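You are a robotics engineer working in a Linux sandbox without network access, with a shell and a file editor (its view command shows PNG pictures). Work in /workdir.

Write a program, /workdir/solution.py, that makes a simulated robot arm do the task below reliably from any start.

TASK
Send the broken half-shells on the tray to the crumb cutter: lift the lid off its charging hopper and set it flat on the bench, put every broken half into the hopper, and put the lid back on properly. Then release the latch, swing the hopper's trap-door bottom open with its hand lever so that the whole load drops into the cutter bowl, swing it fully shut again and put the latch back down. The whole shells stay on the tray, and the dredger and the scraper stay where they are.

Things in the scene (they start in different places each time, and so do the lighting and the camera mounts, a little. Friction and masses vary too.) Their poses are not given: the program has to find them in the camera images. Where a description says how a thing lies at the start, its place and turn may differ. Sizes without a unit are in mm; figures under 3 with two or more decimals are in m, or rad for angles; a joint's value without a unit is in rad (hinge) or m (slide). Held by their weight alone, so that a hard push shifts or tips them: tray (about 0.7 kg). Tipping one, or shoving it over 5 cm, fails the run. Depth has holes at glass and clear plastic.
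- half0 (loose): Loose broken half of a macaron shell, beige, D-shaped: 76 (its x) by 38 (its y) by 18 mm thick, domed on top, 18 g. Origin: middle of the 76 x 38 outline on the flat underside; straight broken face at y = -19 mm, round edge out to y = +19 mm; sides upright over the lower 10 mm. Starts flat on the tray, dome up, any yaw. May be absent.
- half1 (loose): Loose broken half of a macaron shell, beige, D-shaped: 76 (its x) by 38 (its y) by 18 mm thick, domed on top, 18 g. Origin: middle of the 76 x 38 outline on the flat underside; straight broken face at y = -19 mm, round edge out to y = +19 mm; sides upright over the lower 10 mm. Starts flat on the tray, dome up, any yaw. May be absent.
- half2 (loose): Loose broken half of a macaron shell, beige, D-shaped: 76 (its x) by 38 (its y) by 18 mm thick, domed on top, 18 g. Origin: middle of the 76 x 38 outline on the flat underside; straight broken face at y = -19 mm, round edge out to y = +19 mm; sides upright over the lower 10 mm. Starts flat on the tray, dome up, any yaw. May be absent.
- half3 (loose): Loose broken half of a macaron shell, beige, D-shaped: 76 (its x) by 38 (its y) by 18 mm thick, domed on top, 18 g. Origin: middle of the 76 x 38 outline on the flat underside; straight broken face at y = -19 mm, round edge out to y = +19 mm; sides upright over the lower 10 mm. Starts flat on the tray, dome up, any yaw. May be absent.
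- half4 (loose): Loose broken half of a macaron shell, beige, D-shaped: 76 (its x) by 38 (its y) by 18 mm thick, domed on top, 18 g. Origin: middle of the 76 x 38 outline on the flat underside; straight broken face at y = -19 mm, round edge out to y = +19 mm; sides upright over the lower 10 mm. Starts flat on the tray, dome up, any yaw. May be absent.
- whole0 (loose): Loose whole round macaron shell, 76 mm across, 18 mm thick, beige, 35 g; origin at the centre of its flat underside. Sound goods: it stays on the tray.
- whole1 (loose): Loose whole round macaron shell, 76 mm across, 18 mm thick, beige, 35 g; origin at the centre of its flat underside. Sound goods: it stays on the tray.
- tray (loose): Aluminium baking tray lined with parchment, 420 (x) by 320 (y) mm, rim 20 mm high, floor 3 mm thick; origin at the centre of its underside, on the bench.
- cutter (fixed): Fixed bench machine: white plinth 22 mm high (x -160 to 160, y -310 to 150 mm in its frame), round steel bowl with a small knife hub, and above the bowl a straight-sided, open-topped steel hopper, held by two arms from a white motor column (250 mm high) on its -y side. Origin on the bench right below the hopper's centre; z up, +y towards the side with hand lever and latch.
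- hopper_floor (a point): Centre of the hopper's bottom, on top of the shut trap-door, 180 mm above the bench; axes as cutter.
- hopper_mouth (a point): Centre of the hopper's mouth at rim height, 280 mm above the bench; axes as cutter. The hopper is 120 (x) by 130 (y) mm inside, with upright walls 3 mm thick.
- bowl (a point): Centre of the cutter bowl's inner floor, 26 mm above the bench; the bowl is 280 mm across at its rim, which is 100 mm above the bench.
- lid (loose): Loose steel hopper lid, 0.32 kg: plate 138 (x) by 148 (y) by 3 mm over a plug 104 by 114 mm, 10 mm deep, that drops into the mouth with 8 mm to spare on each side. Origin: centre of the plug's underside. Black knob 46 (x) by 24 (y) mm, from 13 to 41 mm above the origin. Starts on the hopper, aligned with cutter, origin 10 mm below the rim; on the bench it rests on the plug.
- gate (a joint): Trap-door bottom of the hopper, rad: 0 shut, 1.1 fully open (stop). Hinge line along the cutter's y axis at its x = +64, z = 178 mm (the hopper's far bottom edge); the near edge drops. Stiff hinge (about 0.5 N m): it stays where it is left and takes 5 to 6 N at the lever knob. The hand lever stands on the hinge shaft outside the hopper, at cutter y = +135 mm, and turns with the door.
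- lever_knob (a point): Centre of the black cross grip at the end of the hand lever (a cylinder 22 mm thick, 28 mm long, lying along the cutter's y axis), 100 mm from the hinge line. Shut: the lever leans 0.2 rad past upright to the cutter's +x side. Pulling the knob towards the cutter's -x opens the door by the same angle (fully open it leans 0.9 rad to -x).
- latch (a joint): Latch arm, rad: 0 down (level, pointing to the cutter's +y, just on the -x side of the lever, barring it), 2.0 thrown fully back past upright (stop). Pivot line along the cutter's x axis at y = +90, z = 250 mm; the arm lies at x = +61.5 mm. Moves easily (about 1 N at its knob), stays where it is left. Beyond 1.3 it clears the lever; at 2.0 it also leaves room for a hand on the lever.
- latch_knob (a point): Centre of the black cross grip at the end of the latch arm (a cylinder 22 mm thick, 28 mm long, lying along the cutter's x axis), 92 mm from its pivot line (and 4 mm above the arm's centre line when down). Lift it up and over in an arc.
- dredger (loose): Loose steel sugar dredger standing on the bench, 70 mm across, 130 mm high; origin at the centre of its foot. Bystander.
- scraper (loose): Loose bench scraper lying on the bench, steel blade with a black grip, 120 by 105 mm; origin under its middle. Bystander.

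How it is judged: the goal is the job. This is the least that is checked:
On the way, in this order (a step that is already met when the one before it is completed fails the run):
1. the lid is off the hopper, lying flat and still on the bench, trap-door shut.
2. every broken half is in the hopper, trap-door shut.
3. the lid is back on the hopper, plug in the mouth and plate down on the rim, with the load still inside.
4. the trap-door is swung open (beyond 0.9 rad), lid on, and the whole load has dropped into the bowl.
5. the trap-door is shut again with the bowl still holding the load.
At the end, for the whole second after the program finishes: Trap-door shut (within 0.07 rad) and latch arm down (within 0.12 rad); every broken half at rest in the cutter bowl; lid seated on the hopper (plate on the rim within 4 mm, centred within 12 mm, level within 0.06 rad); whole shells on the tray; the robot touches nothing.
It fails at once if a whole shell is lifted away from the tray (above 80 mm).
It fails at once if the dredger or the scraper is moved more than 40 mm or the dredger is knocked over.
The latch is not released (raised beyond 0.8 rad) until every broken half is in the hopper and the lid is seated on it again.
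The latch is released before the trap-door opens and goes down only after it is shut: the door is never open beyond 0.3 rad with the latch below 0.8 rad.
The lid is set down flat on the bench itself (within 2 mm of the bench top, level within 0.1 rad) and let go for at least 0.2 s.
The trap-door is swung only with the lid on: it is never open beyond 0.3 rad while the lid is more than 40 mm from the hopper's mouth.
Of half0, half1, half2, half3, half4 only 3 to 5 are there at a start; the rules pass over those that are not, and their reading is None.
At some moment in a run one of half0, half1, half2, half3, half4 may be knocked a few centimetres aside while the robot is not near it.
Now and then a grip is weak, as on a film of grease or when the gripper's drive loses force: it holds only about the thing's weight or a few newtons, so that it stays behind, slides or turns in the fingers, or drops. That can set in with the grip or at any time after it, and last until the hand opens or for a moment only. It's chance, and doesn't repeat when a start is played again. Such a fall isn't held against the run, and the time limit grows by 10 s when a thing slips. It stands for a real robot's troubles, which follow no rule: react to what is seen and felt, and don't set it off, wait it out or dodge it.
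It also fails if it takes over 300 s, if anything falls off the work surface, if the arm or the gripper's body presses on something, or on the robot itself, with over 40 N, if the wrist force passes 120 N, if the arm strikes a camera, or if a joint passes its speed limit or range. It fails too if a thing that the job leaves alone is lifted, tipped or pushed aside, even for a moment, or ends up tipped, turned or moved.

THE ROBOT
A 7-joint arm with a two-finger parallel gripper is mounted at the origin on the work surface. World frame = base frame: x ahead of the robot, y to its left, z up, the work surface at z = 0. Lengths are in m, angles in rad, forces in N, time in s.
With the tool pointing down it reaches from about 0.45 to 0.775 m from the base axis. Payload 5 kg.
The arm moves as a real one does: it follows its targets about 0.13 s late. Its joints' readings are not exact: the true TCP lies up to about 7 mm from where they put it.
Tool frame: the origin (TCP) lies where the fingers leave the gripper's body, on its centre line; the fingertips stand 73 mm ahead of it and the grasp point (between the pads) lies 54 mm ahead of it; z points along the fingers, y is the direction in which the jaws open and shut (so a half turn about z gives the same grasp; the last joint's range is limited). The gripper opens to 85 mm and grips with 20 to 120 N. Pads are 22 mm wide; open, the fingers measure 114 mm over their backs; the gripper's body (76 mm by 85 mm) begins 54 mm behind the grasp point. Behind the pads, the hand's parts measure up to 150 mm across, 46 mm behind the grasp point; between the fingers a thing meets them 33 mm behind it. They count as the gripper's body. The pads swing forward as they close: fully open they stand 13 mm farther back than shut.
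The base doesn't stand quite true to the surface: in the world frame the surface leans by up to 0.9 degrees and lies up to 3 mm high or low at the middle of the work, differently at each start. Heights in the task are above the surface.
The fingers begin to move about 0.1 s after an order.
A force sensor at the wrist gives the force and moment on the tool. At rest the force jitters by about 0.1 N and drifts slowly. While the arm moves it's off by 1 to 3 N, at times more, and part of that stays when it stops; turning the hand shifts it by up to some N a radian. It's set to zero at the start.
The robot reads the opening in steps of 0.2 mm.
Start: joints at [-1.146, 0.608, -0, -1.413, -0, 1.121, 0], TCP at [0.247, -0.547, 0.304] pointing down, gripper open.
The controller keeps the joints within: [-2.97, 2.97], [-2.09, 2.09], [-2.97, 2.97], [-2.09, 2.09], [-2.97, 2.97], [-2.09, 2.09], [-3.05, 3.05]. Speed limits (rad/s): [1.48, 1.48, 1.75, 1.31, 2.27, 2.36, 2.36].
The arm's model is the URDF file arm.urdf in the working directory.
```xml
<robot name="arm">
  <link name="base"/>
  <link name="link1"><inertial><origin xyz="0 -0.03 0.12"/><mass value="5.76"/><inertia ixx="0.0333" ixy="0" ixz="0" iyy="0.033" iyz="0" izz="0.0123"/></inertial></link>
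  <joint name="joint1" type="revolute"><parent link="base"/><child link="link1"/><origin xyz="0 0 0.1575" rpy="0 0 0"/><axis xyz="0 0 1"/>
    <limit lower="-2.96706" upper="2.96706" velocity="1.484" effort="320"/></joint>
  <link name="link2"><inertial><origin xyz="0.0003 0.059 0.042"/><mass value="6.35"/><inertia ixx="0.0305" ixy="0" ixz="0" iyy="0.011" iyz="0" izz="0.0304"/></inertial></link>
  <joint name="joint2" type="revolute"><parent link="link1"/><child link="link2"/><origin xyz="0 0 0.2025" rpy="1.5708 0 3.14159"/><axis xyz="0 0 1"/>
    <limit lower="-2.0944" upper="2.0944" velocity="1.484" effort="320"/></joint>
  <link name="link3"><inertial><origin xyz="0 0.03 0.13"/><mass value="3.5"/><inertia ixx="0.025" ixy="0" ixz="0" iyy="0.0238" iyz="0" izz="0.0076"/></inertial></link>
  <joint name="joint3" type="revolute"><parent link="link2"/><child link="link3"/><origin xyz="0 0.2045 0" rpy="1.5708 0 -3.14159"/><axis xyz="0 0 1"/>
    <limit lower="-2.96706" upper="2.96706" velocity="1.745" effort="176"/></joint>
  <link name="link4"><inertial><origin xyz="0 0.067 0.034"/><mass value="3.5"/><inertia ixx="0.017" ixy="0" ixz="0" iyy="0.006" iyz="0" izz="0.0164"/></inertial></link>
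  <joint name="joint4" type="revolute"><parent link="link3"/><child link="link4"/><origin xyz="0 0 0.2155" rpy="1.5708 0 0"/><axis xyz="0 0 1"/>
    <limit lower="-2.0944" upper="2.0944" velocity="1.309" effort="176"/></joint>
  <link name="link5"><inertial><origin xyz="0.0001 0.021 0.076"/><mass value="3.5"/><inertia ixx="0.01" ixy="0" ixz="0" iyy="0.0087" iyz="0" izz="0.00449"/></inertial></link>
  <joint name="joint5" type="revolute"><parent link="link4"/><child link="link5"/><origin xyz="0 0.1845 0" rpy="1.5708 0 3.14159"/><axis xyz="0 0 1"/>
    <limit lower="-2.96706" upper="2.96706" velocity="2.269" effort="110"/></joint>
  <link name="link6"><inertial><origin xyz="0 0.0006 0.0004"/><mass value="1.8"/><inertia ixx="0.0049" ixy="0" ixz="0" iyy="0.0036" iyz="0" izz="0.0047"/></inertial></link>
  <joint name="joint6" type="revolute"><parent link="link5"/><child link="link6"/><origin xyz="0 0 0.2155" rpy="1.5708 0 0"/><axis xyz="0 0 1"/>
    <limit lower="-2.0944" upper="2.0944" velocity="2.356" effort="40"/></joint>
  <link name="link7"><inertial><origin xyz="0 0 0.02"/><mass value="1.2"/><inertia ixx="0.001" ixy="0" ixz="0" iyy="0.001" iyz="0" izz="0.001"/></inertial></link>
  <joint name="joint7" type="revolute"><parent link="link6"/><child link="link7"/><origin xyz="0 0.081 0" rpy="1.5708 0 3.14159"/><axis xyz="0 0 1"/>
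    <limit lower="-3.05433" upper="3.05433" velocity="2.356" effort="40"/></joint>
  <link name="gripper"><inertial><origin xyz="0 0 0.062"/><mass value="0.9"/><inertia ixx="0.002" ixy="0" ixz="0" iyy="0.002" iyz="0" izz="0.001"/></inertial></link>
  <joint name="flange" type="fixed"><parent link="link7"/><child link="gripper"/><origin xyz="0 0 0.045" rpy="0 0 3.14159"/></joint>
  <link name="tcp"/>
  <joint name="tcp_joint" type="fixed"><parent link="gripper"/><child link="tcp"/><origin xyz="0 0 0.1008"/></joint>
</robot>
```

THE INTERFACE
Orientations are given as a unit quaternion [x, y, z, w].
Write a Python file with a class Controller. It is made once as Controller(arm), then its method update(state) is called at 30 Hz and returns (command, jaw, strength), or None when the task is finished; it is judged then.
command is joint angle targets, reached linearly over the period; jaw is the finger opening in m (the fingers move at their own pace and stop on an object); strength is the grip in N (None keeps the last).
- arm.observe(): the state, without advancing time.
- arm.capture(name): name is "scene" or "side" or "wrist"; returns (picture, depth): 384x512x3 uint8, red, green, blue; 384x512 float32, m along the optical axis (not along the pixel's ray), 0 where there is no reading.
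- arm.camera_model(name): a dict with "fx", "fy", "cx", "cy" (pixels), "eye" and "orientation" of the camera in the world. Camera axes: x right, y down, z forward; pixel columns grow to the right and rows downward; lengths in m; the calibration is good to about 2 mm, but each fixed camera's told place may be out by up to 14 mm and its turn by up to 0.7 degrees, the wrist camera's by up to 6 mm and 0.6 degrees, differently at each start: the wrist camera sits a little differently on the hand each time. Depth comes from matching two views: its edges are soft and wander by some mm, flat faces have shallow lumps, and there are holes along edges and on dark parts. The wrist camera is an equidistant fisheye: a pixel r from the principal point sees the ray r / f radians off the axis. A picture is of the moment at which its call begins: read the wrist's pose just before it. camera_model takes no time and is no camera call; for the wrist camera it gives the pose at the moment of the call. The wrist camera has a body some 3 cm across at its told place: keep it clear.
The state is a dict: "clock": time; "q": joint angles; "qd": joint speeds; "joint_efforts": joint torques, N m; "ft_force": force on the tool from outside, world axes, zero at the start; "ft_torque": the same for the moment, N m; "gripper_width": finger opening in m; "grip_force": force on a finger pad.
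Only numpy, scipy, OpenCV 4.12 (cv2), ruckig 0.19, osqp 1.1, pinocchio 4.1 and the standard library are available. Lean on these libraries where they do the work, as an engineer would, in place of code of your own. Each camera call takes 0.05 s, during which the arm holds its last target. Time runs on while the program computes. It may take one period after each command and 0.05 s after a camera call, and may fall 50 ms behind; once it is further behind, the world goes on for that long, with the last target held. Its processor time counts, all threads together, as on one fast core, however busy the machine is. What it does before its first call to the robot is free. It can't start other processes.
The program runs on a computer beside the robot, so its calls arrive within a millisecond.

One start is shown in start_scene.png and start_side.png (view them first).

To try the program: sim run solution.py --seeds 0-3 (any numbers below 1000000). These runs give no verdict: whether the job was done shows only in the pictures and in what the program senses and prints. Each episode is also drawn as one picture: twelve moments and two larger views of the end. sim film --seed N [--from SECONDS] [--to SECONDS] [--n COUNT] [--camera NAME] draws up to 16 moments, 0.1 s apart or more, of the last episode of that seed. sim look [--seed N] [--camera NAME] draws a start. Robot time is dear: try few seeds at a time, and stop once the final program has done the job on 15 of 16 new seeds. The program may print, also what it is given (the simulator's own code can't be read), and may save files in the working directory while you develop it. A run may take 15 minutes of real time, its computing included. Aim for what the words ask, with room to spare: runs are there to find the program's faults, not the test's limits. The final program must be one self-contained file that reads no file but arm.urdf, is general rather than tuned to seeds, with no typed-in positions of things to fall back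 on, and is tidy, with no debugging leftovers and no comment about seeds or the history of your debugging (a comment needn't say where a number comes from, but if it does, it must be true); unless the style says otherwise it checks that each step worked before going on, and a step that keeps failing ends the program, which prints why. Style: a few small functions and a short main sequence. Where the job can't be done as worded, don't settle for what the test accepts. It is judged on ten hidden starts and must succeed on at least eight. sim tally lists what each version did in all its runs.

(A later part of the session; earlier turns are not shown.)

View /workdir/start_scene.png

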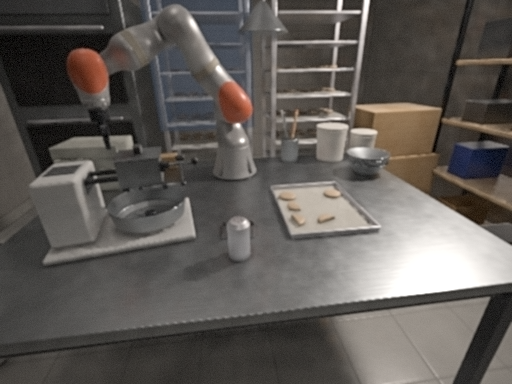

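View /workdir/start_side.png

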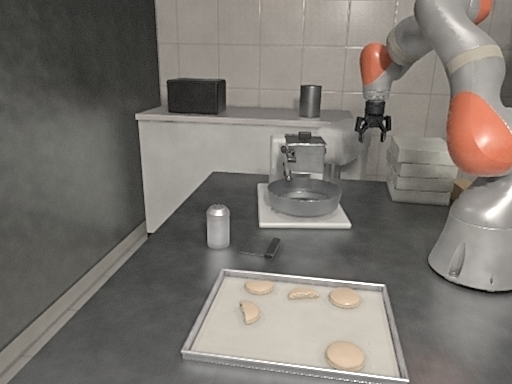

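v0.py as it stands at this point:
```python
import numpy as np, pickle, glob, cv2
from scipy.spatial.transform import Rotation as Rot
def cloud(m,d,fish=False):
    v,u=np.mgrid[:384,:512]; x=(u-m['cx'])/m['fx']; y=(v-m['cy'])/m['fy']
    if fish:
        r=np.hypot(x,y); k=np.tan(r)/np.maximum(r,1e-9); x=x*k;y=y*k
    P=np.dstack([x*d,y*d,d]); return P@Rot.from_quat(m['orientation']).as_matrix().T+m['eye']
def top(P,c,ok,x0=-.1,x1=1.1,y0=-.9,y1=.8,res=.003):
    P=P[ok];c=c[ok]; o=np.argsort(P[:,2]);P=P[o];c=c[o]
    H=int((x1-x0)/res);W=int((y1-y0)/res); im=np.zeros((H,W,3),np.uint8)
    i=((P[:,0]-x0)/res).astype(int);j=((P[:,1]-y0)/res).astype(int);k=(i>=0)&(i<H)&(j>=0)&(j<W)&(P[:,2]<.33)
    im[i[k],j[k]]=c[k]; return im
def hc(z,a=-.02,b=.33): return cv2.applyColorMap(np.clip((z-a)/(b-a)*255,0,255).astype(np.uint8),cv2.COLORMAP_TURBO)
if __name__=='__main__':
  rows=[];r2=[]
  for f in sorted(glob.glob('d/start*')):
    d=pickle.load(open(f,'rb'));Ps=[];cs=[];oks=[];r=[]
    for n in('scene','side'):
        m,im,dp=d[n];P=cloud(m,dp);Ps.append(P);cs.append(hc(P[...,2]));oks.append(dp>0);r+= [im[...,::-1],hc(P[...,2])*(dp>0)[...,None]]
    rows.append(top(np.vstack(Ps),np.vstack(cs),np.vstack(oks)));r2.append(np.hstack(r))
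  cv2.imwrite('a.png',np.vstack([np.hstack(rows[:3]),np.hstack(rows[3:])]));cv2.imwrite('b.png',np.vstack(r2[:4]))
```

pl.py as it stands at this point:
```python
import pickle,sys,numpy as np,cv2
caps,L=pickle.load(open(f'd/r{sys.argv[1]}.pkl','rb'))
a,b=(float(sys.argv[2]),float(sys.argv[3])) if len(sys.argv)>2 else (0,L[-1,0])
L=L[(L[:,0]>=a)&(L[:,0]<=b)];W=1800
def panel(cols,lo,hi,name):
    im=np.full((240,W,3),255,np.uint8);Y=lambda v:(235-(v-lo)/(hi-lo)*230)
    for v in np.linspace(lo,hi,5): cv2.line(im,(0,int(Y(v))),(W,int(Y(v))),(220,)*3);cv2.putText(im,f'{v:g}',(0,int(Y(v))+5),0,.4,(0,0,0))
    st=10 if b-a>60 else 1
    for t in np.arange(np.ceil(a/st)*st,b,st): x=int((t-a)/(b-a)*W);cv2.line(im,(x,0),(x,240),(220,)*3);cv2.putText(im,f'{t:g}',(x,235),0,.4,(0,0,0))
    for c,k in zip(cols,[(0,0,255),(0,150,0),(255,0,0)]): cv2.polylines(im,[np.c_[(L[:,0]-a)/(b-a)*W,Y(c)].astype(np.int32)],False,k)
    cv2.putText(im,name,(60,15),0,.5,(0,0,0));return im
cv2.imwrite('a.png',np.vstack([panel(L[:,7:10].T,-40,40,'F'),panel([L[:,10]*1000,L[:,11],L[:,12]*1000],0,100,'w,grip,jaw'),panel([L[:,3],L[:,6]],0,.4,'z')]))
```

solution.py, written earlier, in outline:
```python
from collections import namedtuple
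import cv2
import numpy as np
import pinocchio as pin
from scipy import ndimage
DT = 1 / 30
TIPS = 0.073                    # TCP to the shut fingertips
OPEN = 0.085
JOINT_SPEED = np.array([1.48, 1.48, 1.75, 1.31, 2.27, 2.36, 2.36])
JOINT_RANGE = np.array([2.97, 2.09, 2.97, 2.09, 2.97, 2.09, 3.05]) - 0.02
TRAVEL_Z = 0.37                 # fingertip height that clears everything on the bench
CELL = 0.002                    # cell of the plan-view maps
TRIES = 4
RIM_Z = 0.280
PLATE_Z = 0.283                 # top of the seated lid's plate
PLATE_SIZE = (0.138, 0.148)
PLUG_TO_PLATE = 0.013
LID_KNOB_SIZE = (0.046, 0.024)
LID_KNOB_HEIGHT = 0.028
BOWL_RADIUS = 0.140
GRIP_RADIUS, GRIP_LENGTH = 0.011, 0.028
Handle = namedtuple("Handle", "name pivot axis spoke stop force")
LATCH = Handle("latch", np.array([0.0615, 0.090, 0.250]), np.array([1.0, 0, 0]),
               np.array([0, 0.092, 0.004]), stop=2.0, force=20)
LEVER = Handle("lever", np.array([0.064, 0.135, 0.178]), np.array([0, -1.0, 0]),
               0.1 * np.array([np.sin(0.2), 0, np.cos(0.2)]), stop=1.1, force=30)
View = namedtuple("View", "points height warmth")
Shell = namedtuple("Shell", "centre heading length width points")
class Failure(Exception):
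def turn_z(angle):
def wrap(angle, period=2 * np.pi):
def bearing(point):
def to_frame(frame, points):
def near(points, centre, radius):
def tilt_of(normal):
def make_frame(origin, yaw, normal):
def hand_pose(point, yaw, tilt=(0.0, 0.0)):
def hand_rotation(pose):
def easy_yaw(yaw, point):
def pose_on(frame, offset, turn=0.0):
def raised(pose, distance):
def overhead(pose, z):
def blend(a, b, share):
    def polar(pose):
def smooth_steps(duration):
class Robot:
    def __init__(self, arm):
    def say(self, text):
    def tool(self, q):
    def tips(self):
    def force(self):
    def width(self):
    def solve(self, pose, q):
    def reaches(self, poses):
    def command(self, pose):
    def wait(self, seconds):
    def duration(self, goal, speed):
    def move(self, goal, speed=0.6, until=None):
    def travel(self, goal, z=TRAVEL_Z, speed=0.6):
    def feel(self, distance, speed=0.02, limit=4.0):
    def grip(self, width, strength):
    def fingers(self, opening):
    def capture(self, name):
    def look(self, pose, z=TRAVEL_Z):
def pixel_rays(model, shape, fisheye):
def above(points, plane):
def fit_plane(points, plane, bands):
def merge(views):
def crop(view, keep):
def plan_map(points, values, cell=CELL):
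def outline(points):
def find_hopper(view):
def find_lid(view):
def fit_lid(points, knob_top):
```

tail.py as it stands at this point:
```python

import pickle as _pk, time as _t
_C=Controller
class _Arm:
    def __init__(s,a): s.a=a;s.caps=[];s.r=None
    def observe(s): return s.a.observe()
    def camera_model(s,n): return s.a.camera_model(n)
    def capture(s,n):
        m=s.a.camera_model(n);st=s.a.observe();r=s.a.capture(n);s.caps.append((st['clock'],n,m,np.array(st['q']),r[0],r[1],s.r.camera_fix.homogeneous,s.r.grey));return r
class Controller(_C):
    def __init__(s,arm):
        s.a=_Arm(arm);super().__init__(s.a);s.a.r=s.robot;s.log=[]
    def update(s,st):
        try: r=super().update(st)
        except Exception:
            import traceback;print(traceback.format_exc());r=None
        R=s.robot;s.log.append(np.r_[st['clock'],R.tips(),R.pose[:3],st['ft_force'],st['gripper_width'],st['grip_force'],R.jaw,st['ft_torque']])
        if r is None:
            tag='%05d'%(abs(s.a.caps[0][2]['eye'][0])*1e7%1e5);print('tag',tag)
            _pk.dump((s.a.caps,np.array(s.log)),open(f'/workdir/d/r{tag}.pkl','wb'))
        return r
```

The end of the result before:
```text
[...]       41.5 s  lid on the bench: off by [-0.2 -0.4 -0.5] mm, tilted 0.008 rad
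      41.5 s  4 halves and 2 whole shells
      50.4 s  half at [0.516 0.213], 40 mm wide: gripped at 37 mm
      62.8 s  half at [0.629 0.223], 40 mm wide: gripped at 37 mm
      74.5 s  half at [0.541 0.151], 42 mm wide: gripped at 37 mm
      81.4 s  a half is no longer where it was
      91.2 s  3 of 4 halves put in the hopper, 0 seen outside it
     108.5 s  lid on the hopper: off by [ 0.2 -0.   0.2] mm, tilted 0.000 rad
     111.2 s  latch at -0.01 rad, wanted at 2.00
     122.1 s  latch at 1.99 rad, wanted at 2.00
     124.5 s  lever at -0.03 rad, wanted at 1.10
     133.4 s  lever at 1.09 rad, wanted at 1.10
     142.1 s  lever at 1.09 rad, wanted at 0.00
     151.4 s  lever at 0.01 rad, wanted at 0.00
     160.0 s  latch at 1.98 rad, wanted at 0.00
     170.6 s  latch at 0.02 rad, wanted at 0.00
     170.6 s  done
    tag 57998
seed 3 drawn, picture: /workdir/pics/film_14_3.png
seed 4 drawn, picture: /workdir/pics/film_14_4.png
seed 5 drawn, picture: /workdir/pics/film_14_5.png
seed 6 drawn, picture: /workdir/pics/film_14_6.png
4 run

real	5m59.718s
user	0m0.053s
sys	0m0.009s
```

```bash
cd /workdir; rm d/r78707.pkl; sed -i 's/r\[0\],r\[1\],s.r.camera_fix/r[0],(np.clip(r[1],0,6.5)*1e4).astype(np.uint16),s.r.camera_fix/; s/_pk.dump((s.a.caps,np.array(s.log)),open(f.\(.*\).pkl.,.wb.))/[_pk.dump((s.a.caps[i::3],np.array(s.log)),open(f"\1_{i}.pkl","wb")) for i in range(3)]/' tail.py; tail -3 tail.py
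cat > rp.py <<'E'
import pickle,glob,numpy as np,cv2,pinocchio as pin
import solution as S
from v0 import hc,top
np.set_printoptions(precision=3,suppress=True,linewidth=150)
def load(tag):
    caps=[]
    for f in glob.glob(f'd/r{tag}*.pkl'):
        c,L=pickle.load(open(f,'rb'));caps+=c
    return sorted(caps,key=lambda c:c[0]),L
class A:
    def observe(s): return {'q':s.c[3],'clock':0}
    def camera_model(s,n): return s.c[2]
    def capture(s,n): d=s.c[5];return s.c[4],(d if d.dtype==np.float32 else d.astype(np.float32)/1e4)
def view(c):
    a=A();a.c=c;r=S.Robot(a);r.camera_fix=pin.SE3(c[6]);r.grey=c[7];return r.capture(c[1])
def sheet(caps,n=4,f='a.png'):
    ims=[cv2.putText(c[4][...,::-1].copy(),f'{c[0]:.1f}',(5,20),0,.6,(0,255,255)) for c in caps]
    ims+=[ims[0]*0]*(-len(ims)%n);cv2.imwrite(f,np.vstack([np.hstack(ims[i:i+n]) for i in range(0,len(ims),n)]))
def between(caps,a,b): return [c for c in caps if a<=c[0]<=b]
E
sed -i "s/^caps,L=pickle.*/from rp import load; caps,L=load(sys.argv[1])/" pl.py
python3 - <<'E'
from rp import *
caps,L=load('57998');sheet(between(caps,20,25)+between(caps,43,96))
for a,b in((17,28),(81,81.5),(82,91.5)):
    v=S.merge([view(c) for c in between(caps,a,b)]);print([(s.centre,round(s.length,3),round(s.width,3)) for s in S.find_shells(v)])
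E
```

View /workdir/a.png

```text
            tag='%05d'%(abs(s.a.caps[0][2]['eye'][0])*1e7%1e5);print('tag',tag)
            [_pk.dump((s.a.caps[i::3],np.array(s.log)),open(f"/workdir/d/r{tag}_{i}.pkl","wb")) for i in range(3)]
        return r
[(array([0.409, 0.202]), np.float64(0.091), np.float64(0.08)), (array([0.423, 0.101]), np.float64(0.094), np.float64(0.077)), (array([0.513, 0.211]), np.float64(0.081), np.float64(0.05)), (array([0.626, 0.222]), np.float64(0.078), np.float64(0.052)), (array([0.541, 0.151]), np.float64(0.077), np.float64(0.046)), (array([0.527, 0.095]), np.float64(0.05), np.float64(0.031))]
[(array([0.422, 0.098]), np.float64(0.077), np.float64(0.074)), (array([0.407, 0.199]), np.float64(0.08), np.float64(0.074))]
[(array([0.409, 0.203]), np.float64(0.089), np.float64(0.081)), (array([0.423, 0.101]), np.float64(0.092), np.float64(0.077)), (array([ 0.458, -0.223]), np.float64(0.095), np.float64(0.08)), (array([ 0.41 , -0.185]), np.float64(0.053), np.float64(0.043)), (array([ 0.399, -0.23 ]), np.float64(0.042), np.float64(0.024))]
```

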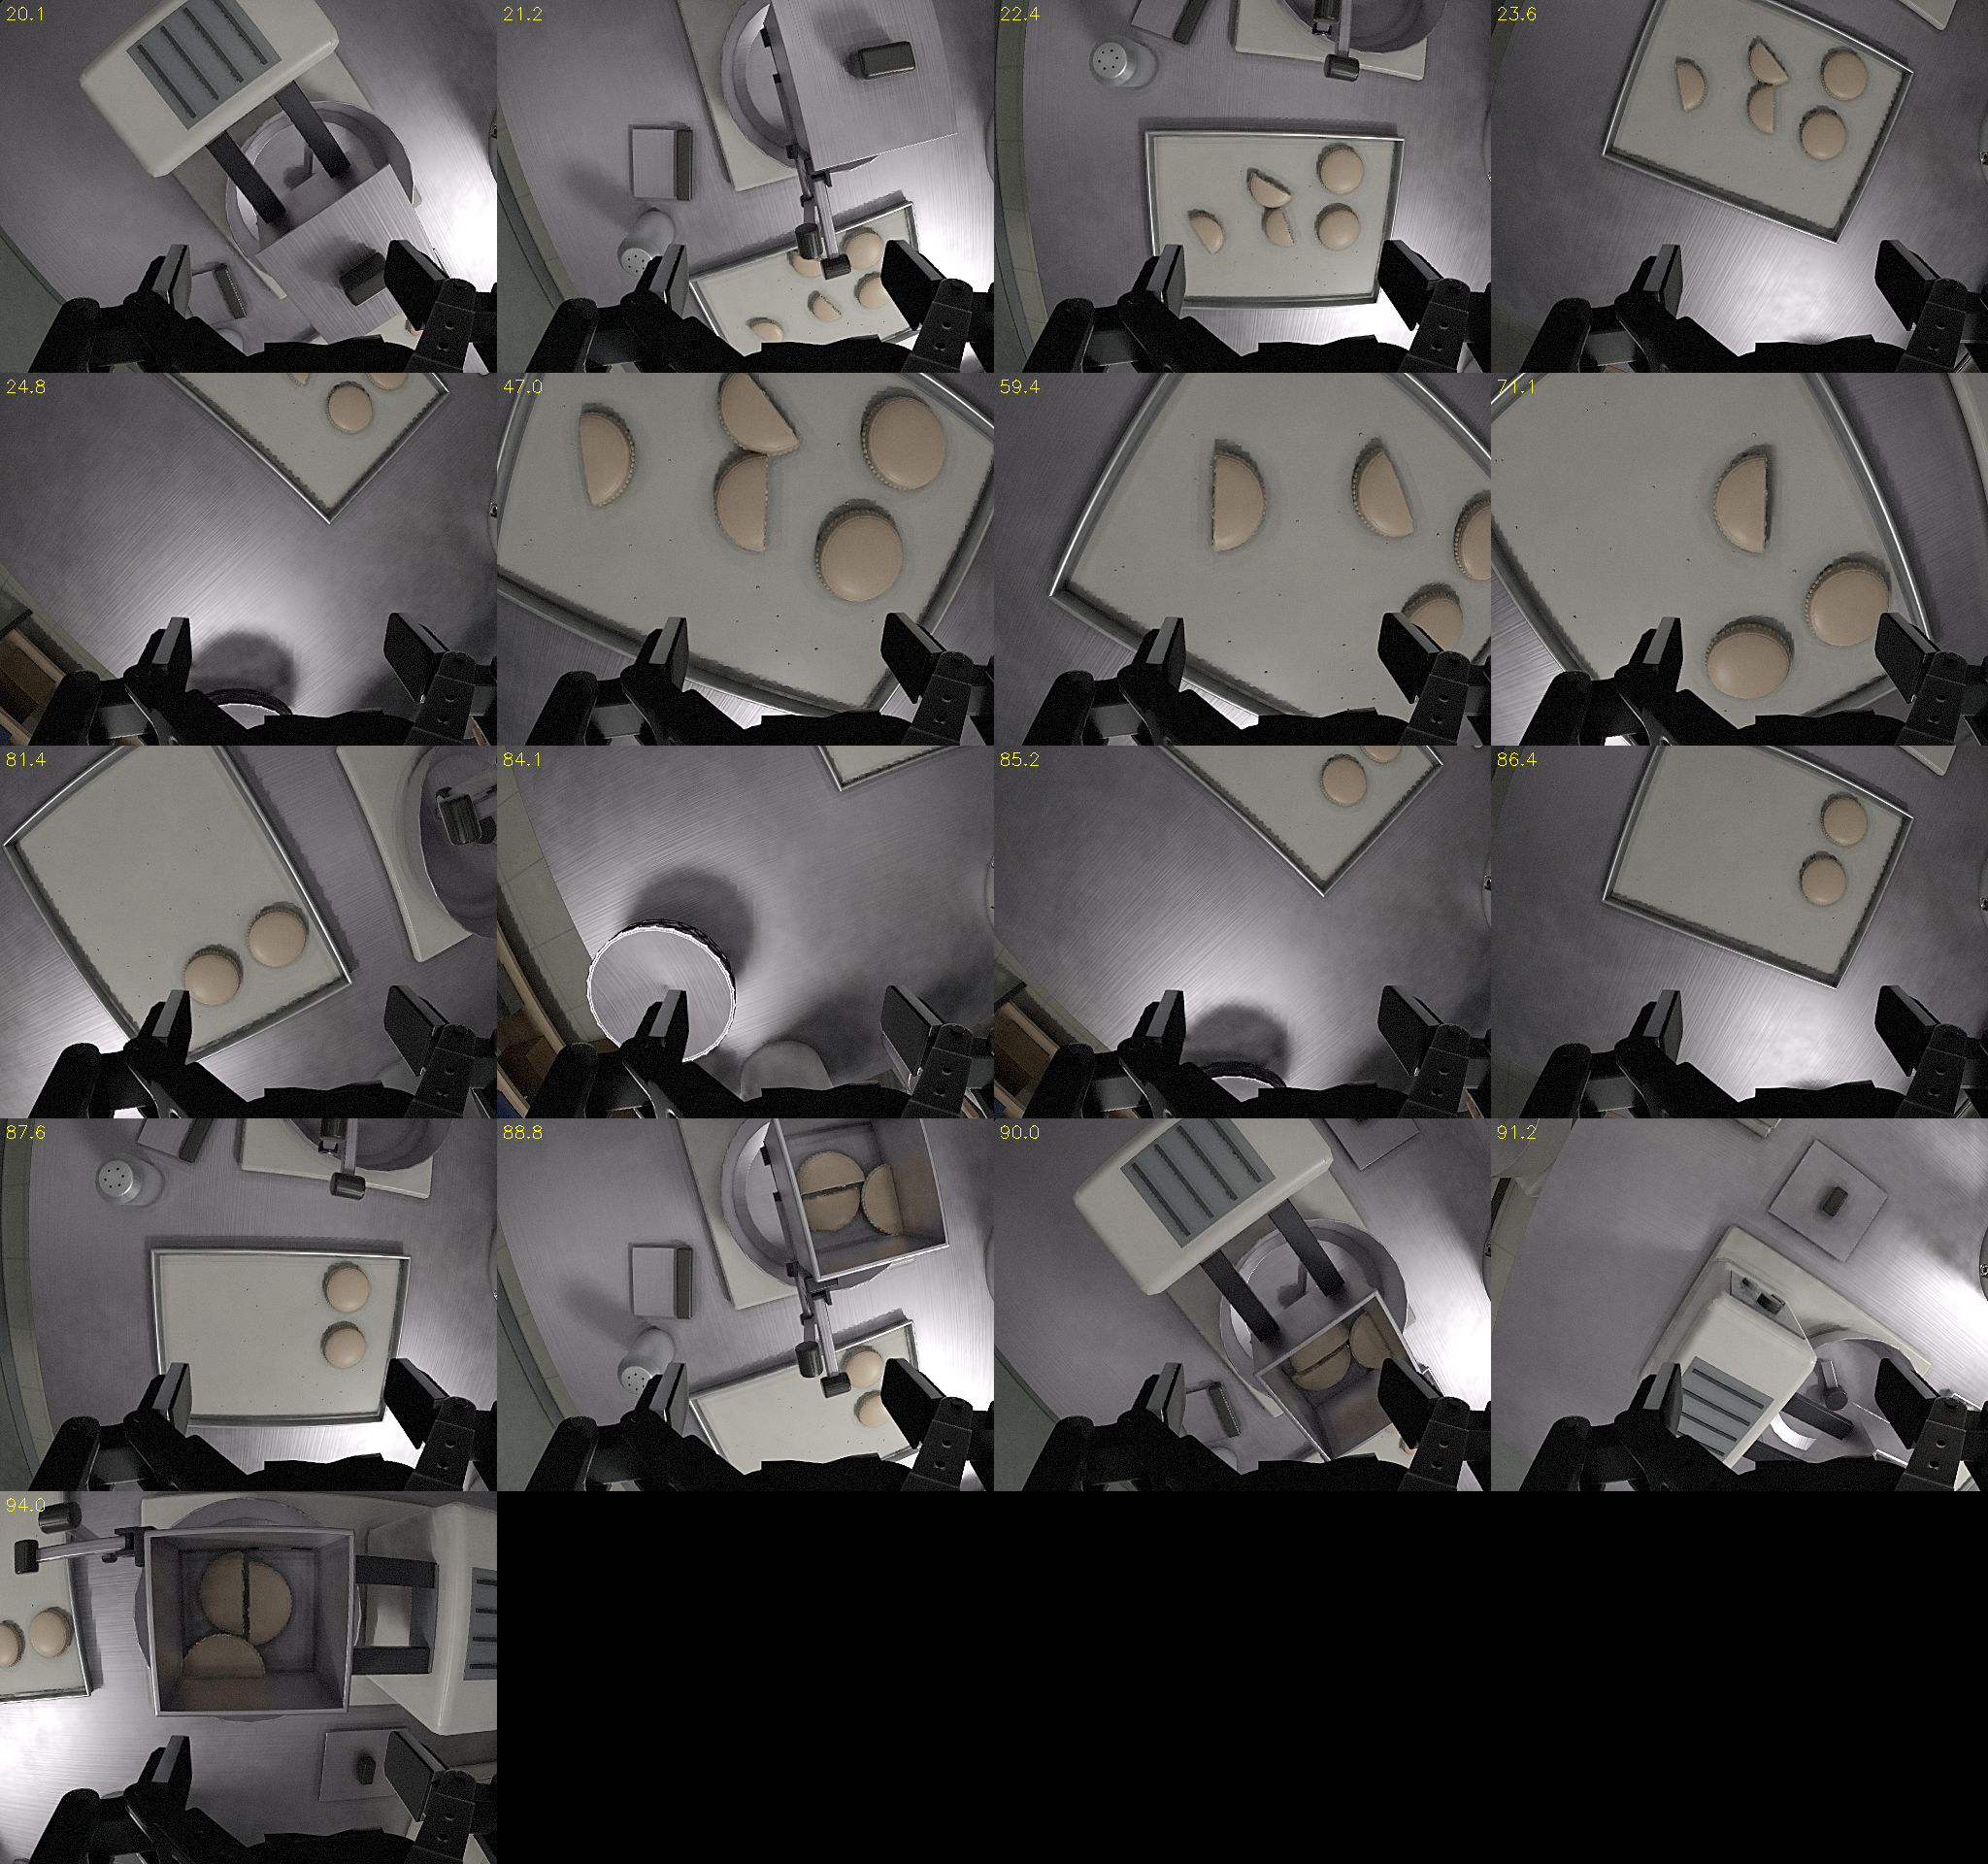

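```bash
cd /workdir; python3 - <<'E'
from rp import *
o=[]
for t in('57998','22749','29477'):
    caps,L=load(t);i=[k for k,c in enumerate(caps) if c[1]=='side'][-1]
    c=caps[i];im=cv2.resize(c[4][110:230,220:380],(512,384),interpolation=cv2.INTER_CUBIC)
    o+=[c[:4]+(im,)]+caps[i+1:i+4]+[[k for k in caps[:i]][-6]]+caps[i+6:i+9]
sheet(o)
E
```

View /workdir/a.png

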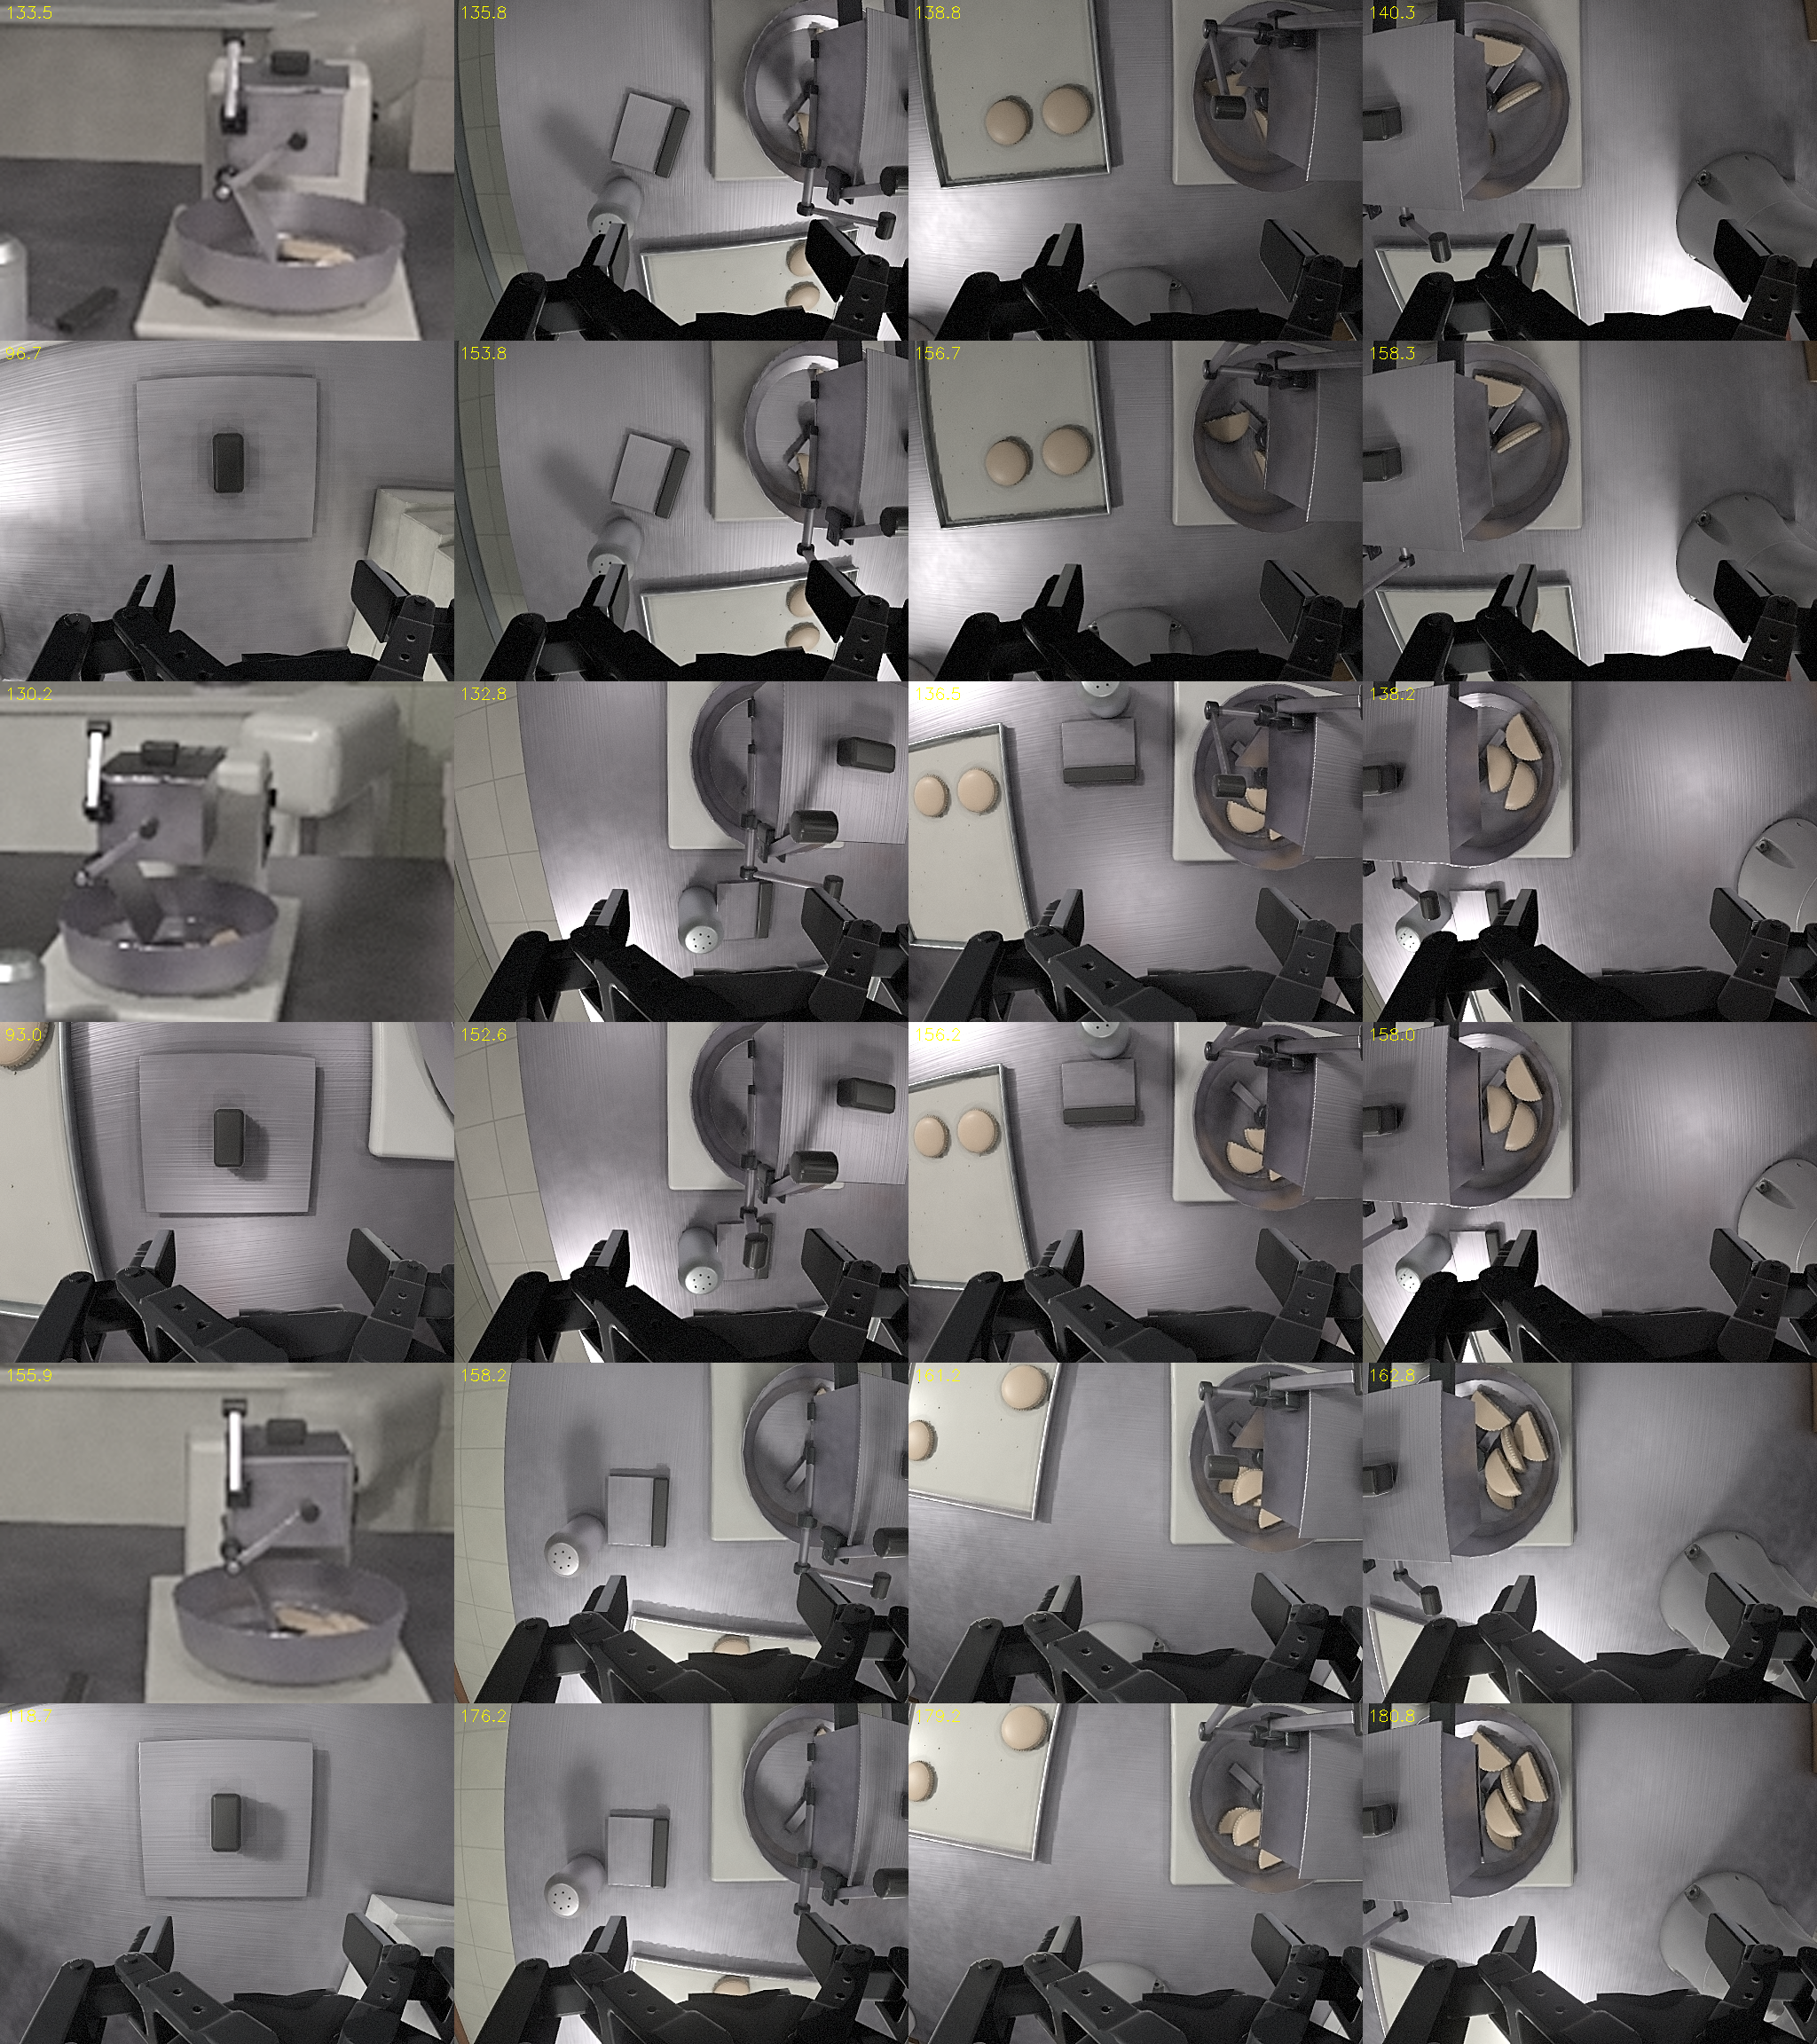

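```bash
cd /workdir; python3 pl.py 29477 133 193; python3 - <<'E'
from rp import *
for t,c,yaw,n in(('57998',(.449,-.221,.007),-.01,3),('22749',(.577,-.259,-.001),-.09,3),('29477',(.466,-.204,.008),.12,5)):
    caps,L=load(t);i=[k for k,c in enumerate(caps) if c[1]=='side'][-1]
    for cs in (caps[i+2:i+4],caps[i+7:i+9]):
        v=S.merge([view(k) for k in cs]);v=S.crop(v,S.near(v.points,c,.12)&(v.height<.17));
        fl=np.median(v.height[(abs(v.height-.026)<.008)&~S.is_beige(v)])
        v=S.crop(v,S.is_beige(v));g,_,_=S.plan_map(v.points,v.height-.026,.004);k=np.isfinite(g)
        print(n,fl.round(4),'area',k.sum()*16/2268,'vol',g[k].sum()*16e3/35000,'top',np.percentile(v.height,[99,100]))
E
```

View /workdir/a.png

```text
3 0.0261 area 2.2645502645502646 vol 2.6463776 top [0.064 0.065]
3 0.0258 area 2.9347442680776012 vol 3.1066222 top [0.063 0.064]
3 0.027 area 4.663139329805997 vol 5.38347 top [0.098 0.11 ]
3 0.0269 area 4.500881834215168 vol 4.1769524 top [0.045 0.049]
5 0.0266 area 5.474426807760141 vol 8.639509 top [0.104 0.124]
5 0.026 area 5.164021164021164 vol 7.492427 top [0.063 0.169]
```

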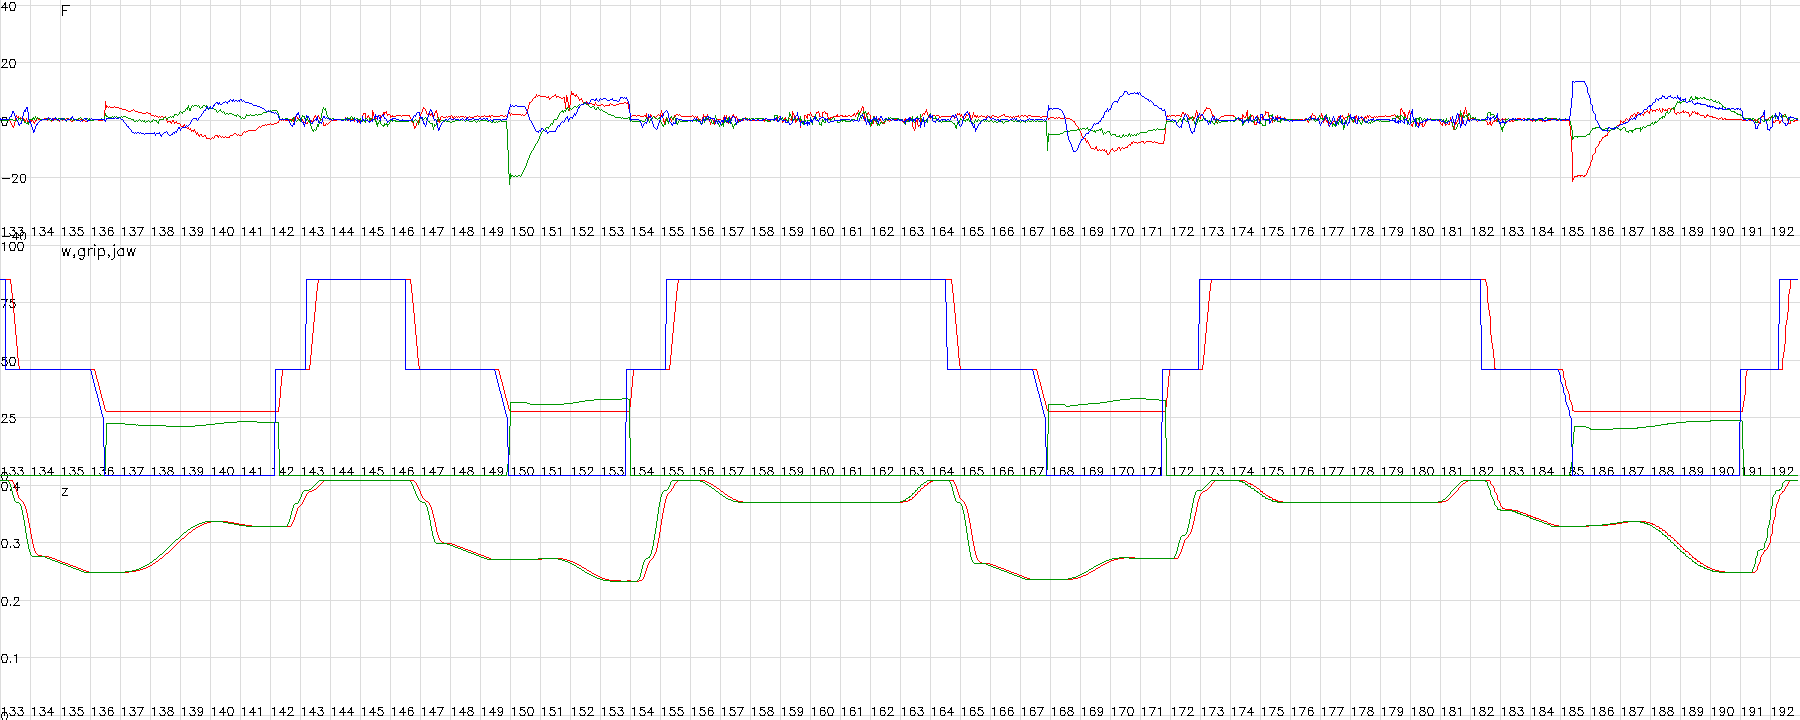

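```bash
cd /workdir; python3 - <<'E'
from rp import *
o=[]
for t in('57998','22749','29477'):
    caps,L=load(t);v=S.merge([view(c) for c in between(caps,16.5,28)][:7])
    o.append(top(np.c_[v.points[:,:2],v.height],hc(v.height,-.005,.025)[:,0],np.ones(len(v.height),bool),-.1,1,-.95,.9,.003))
    v=S.merge([view(c) for c in between(caps,80,120)])
cv2.imwrite('a.png',np.hstack(o))
E
```

View /workdir/a.png

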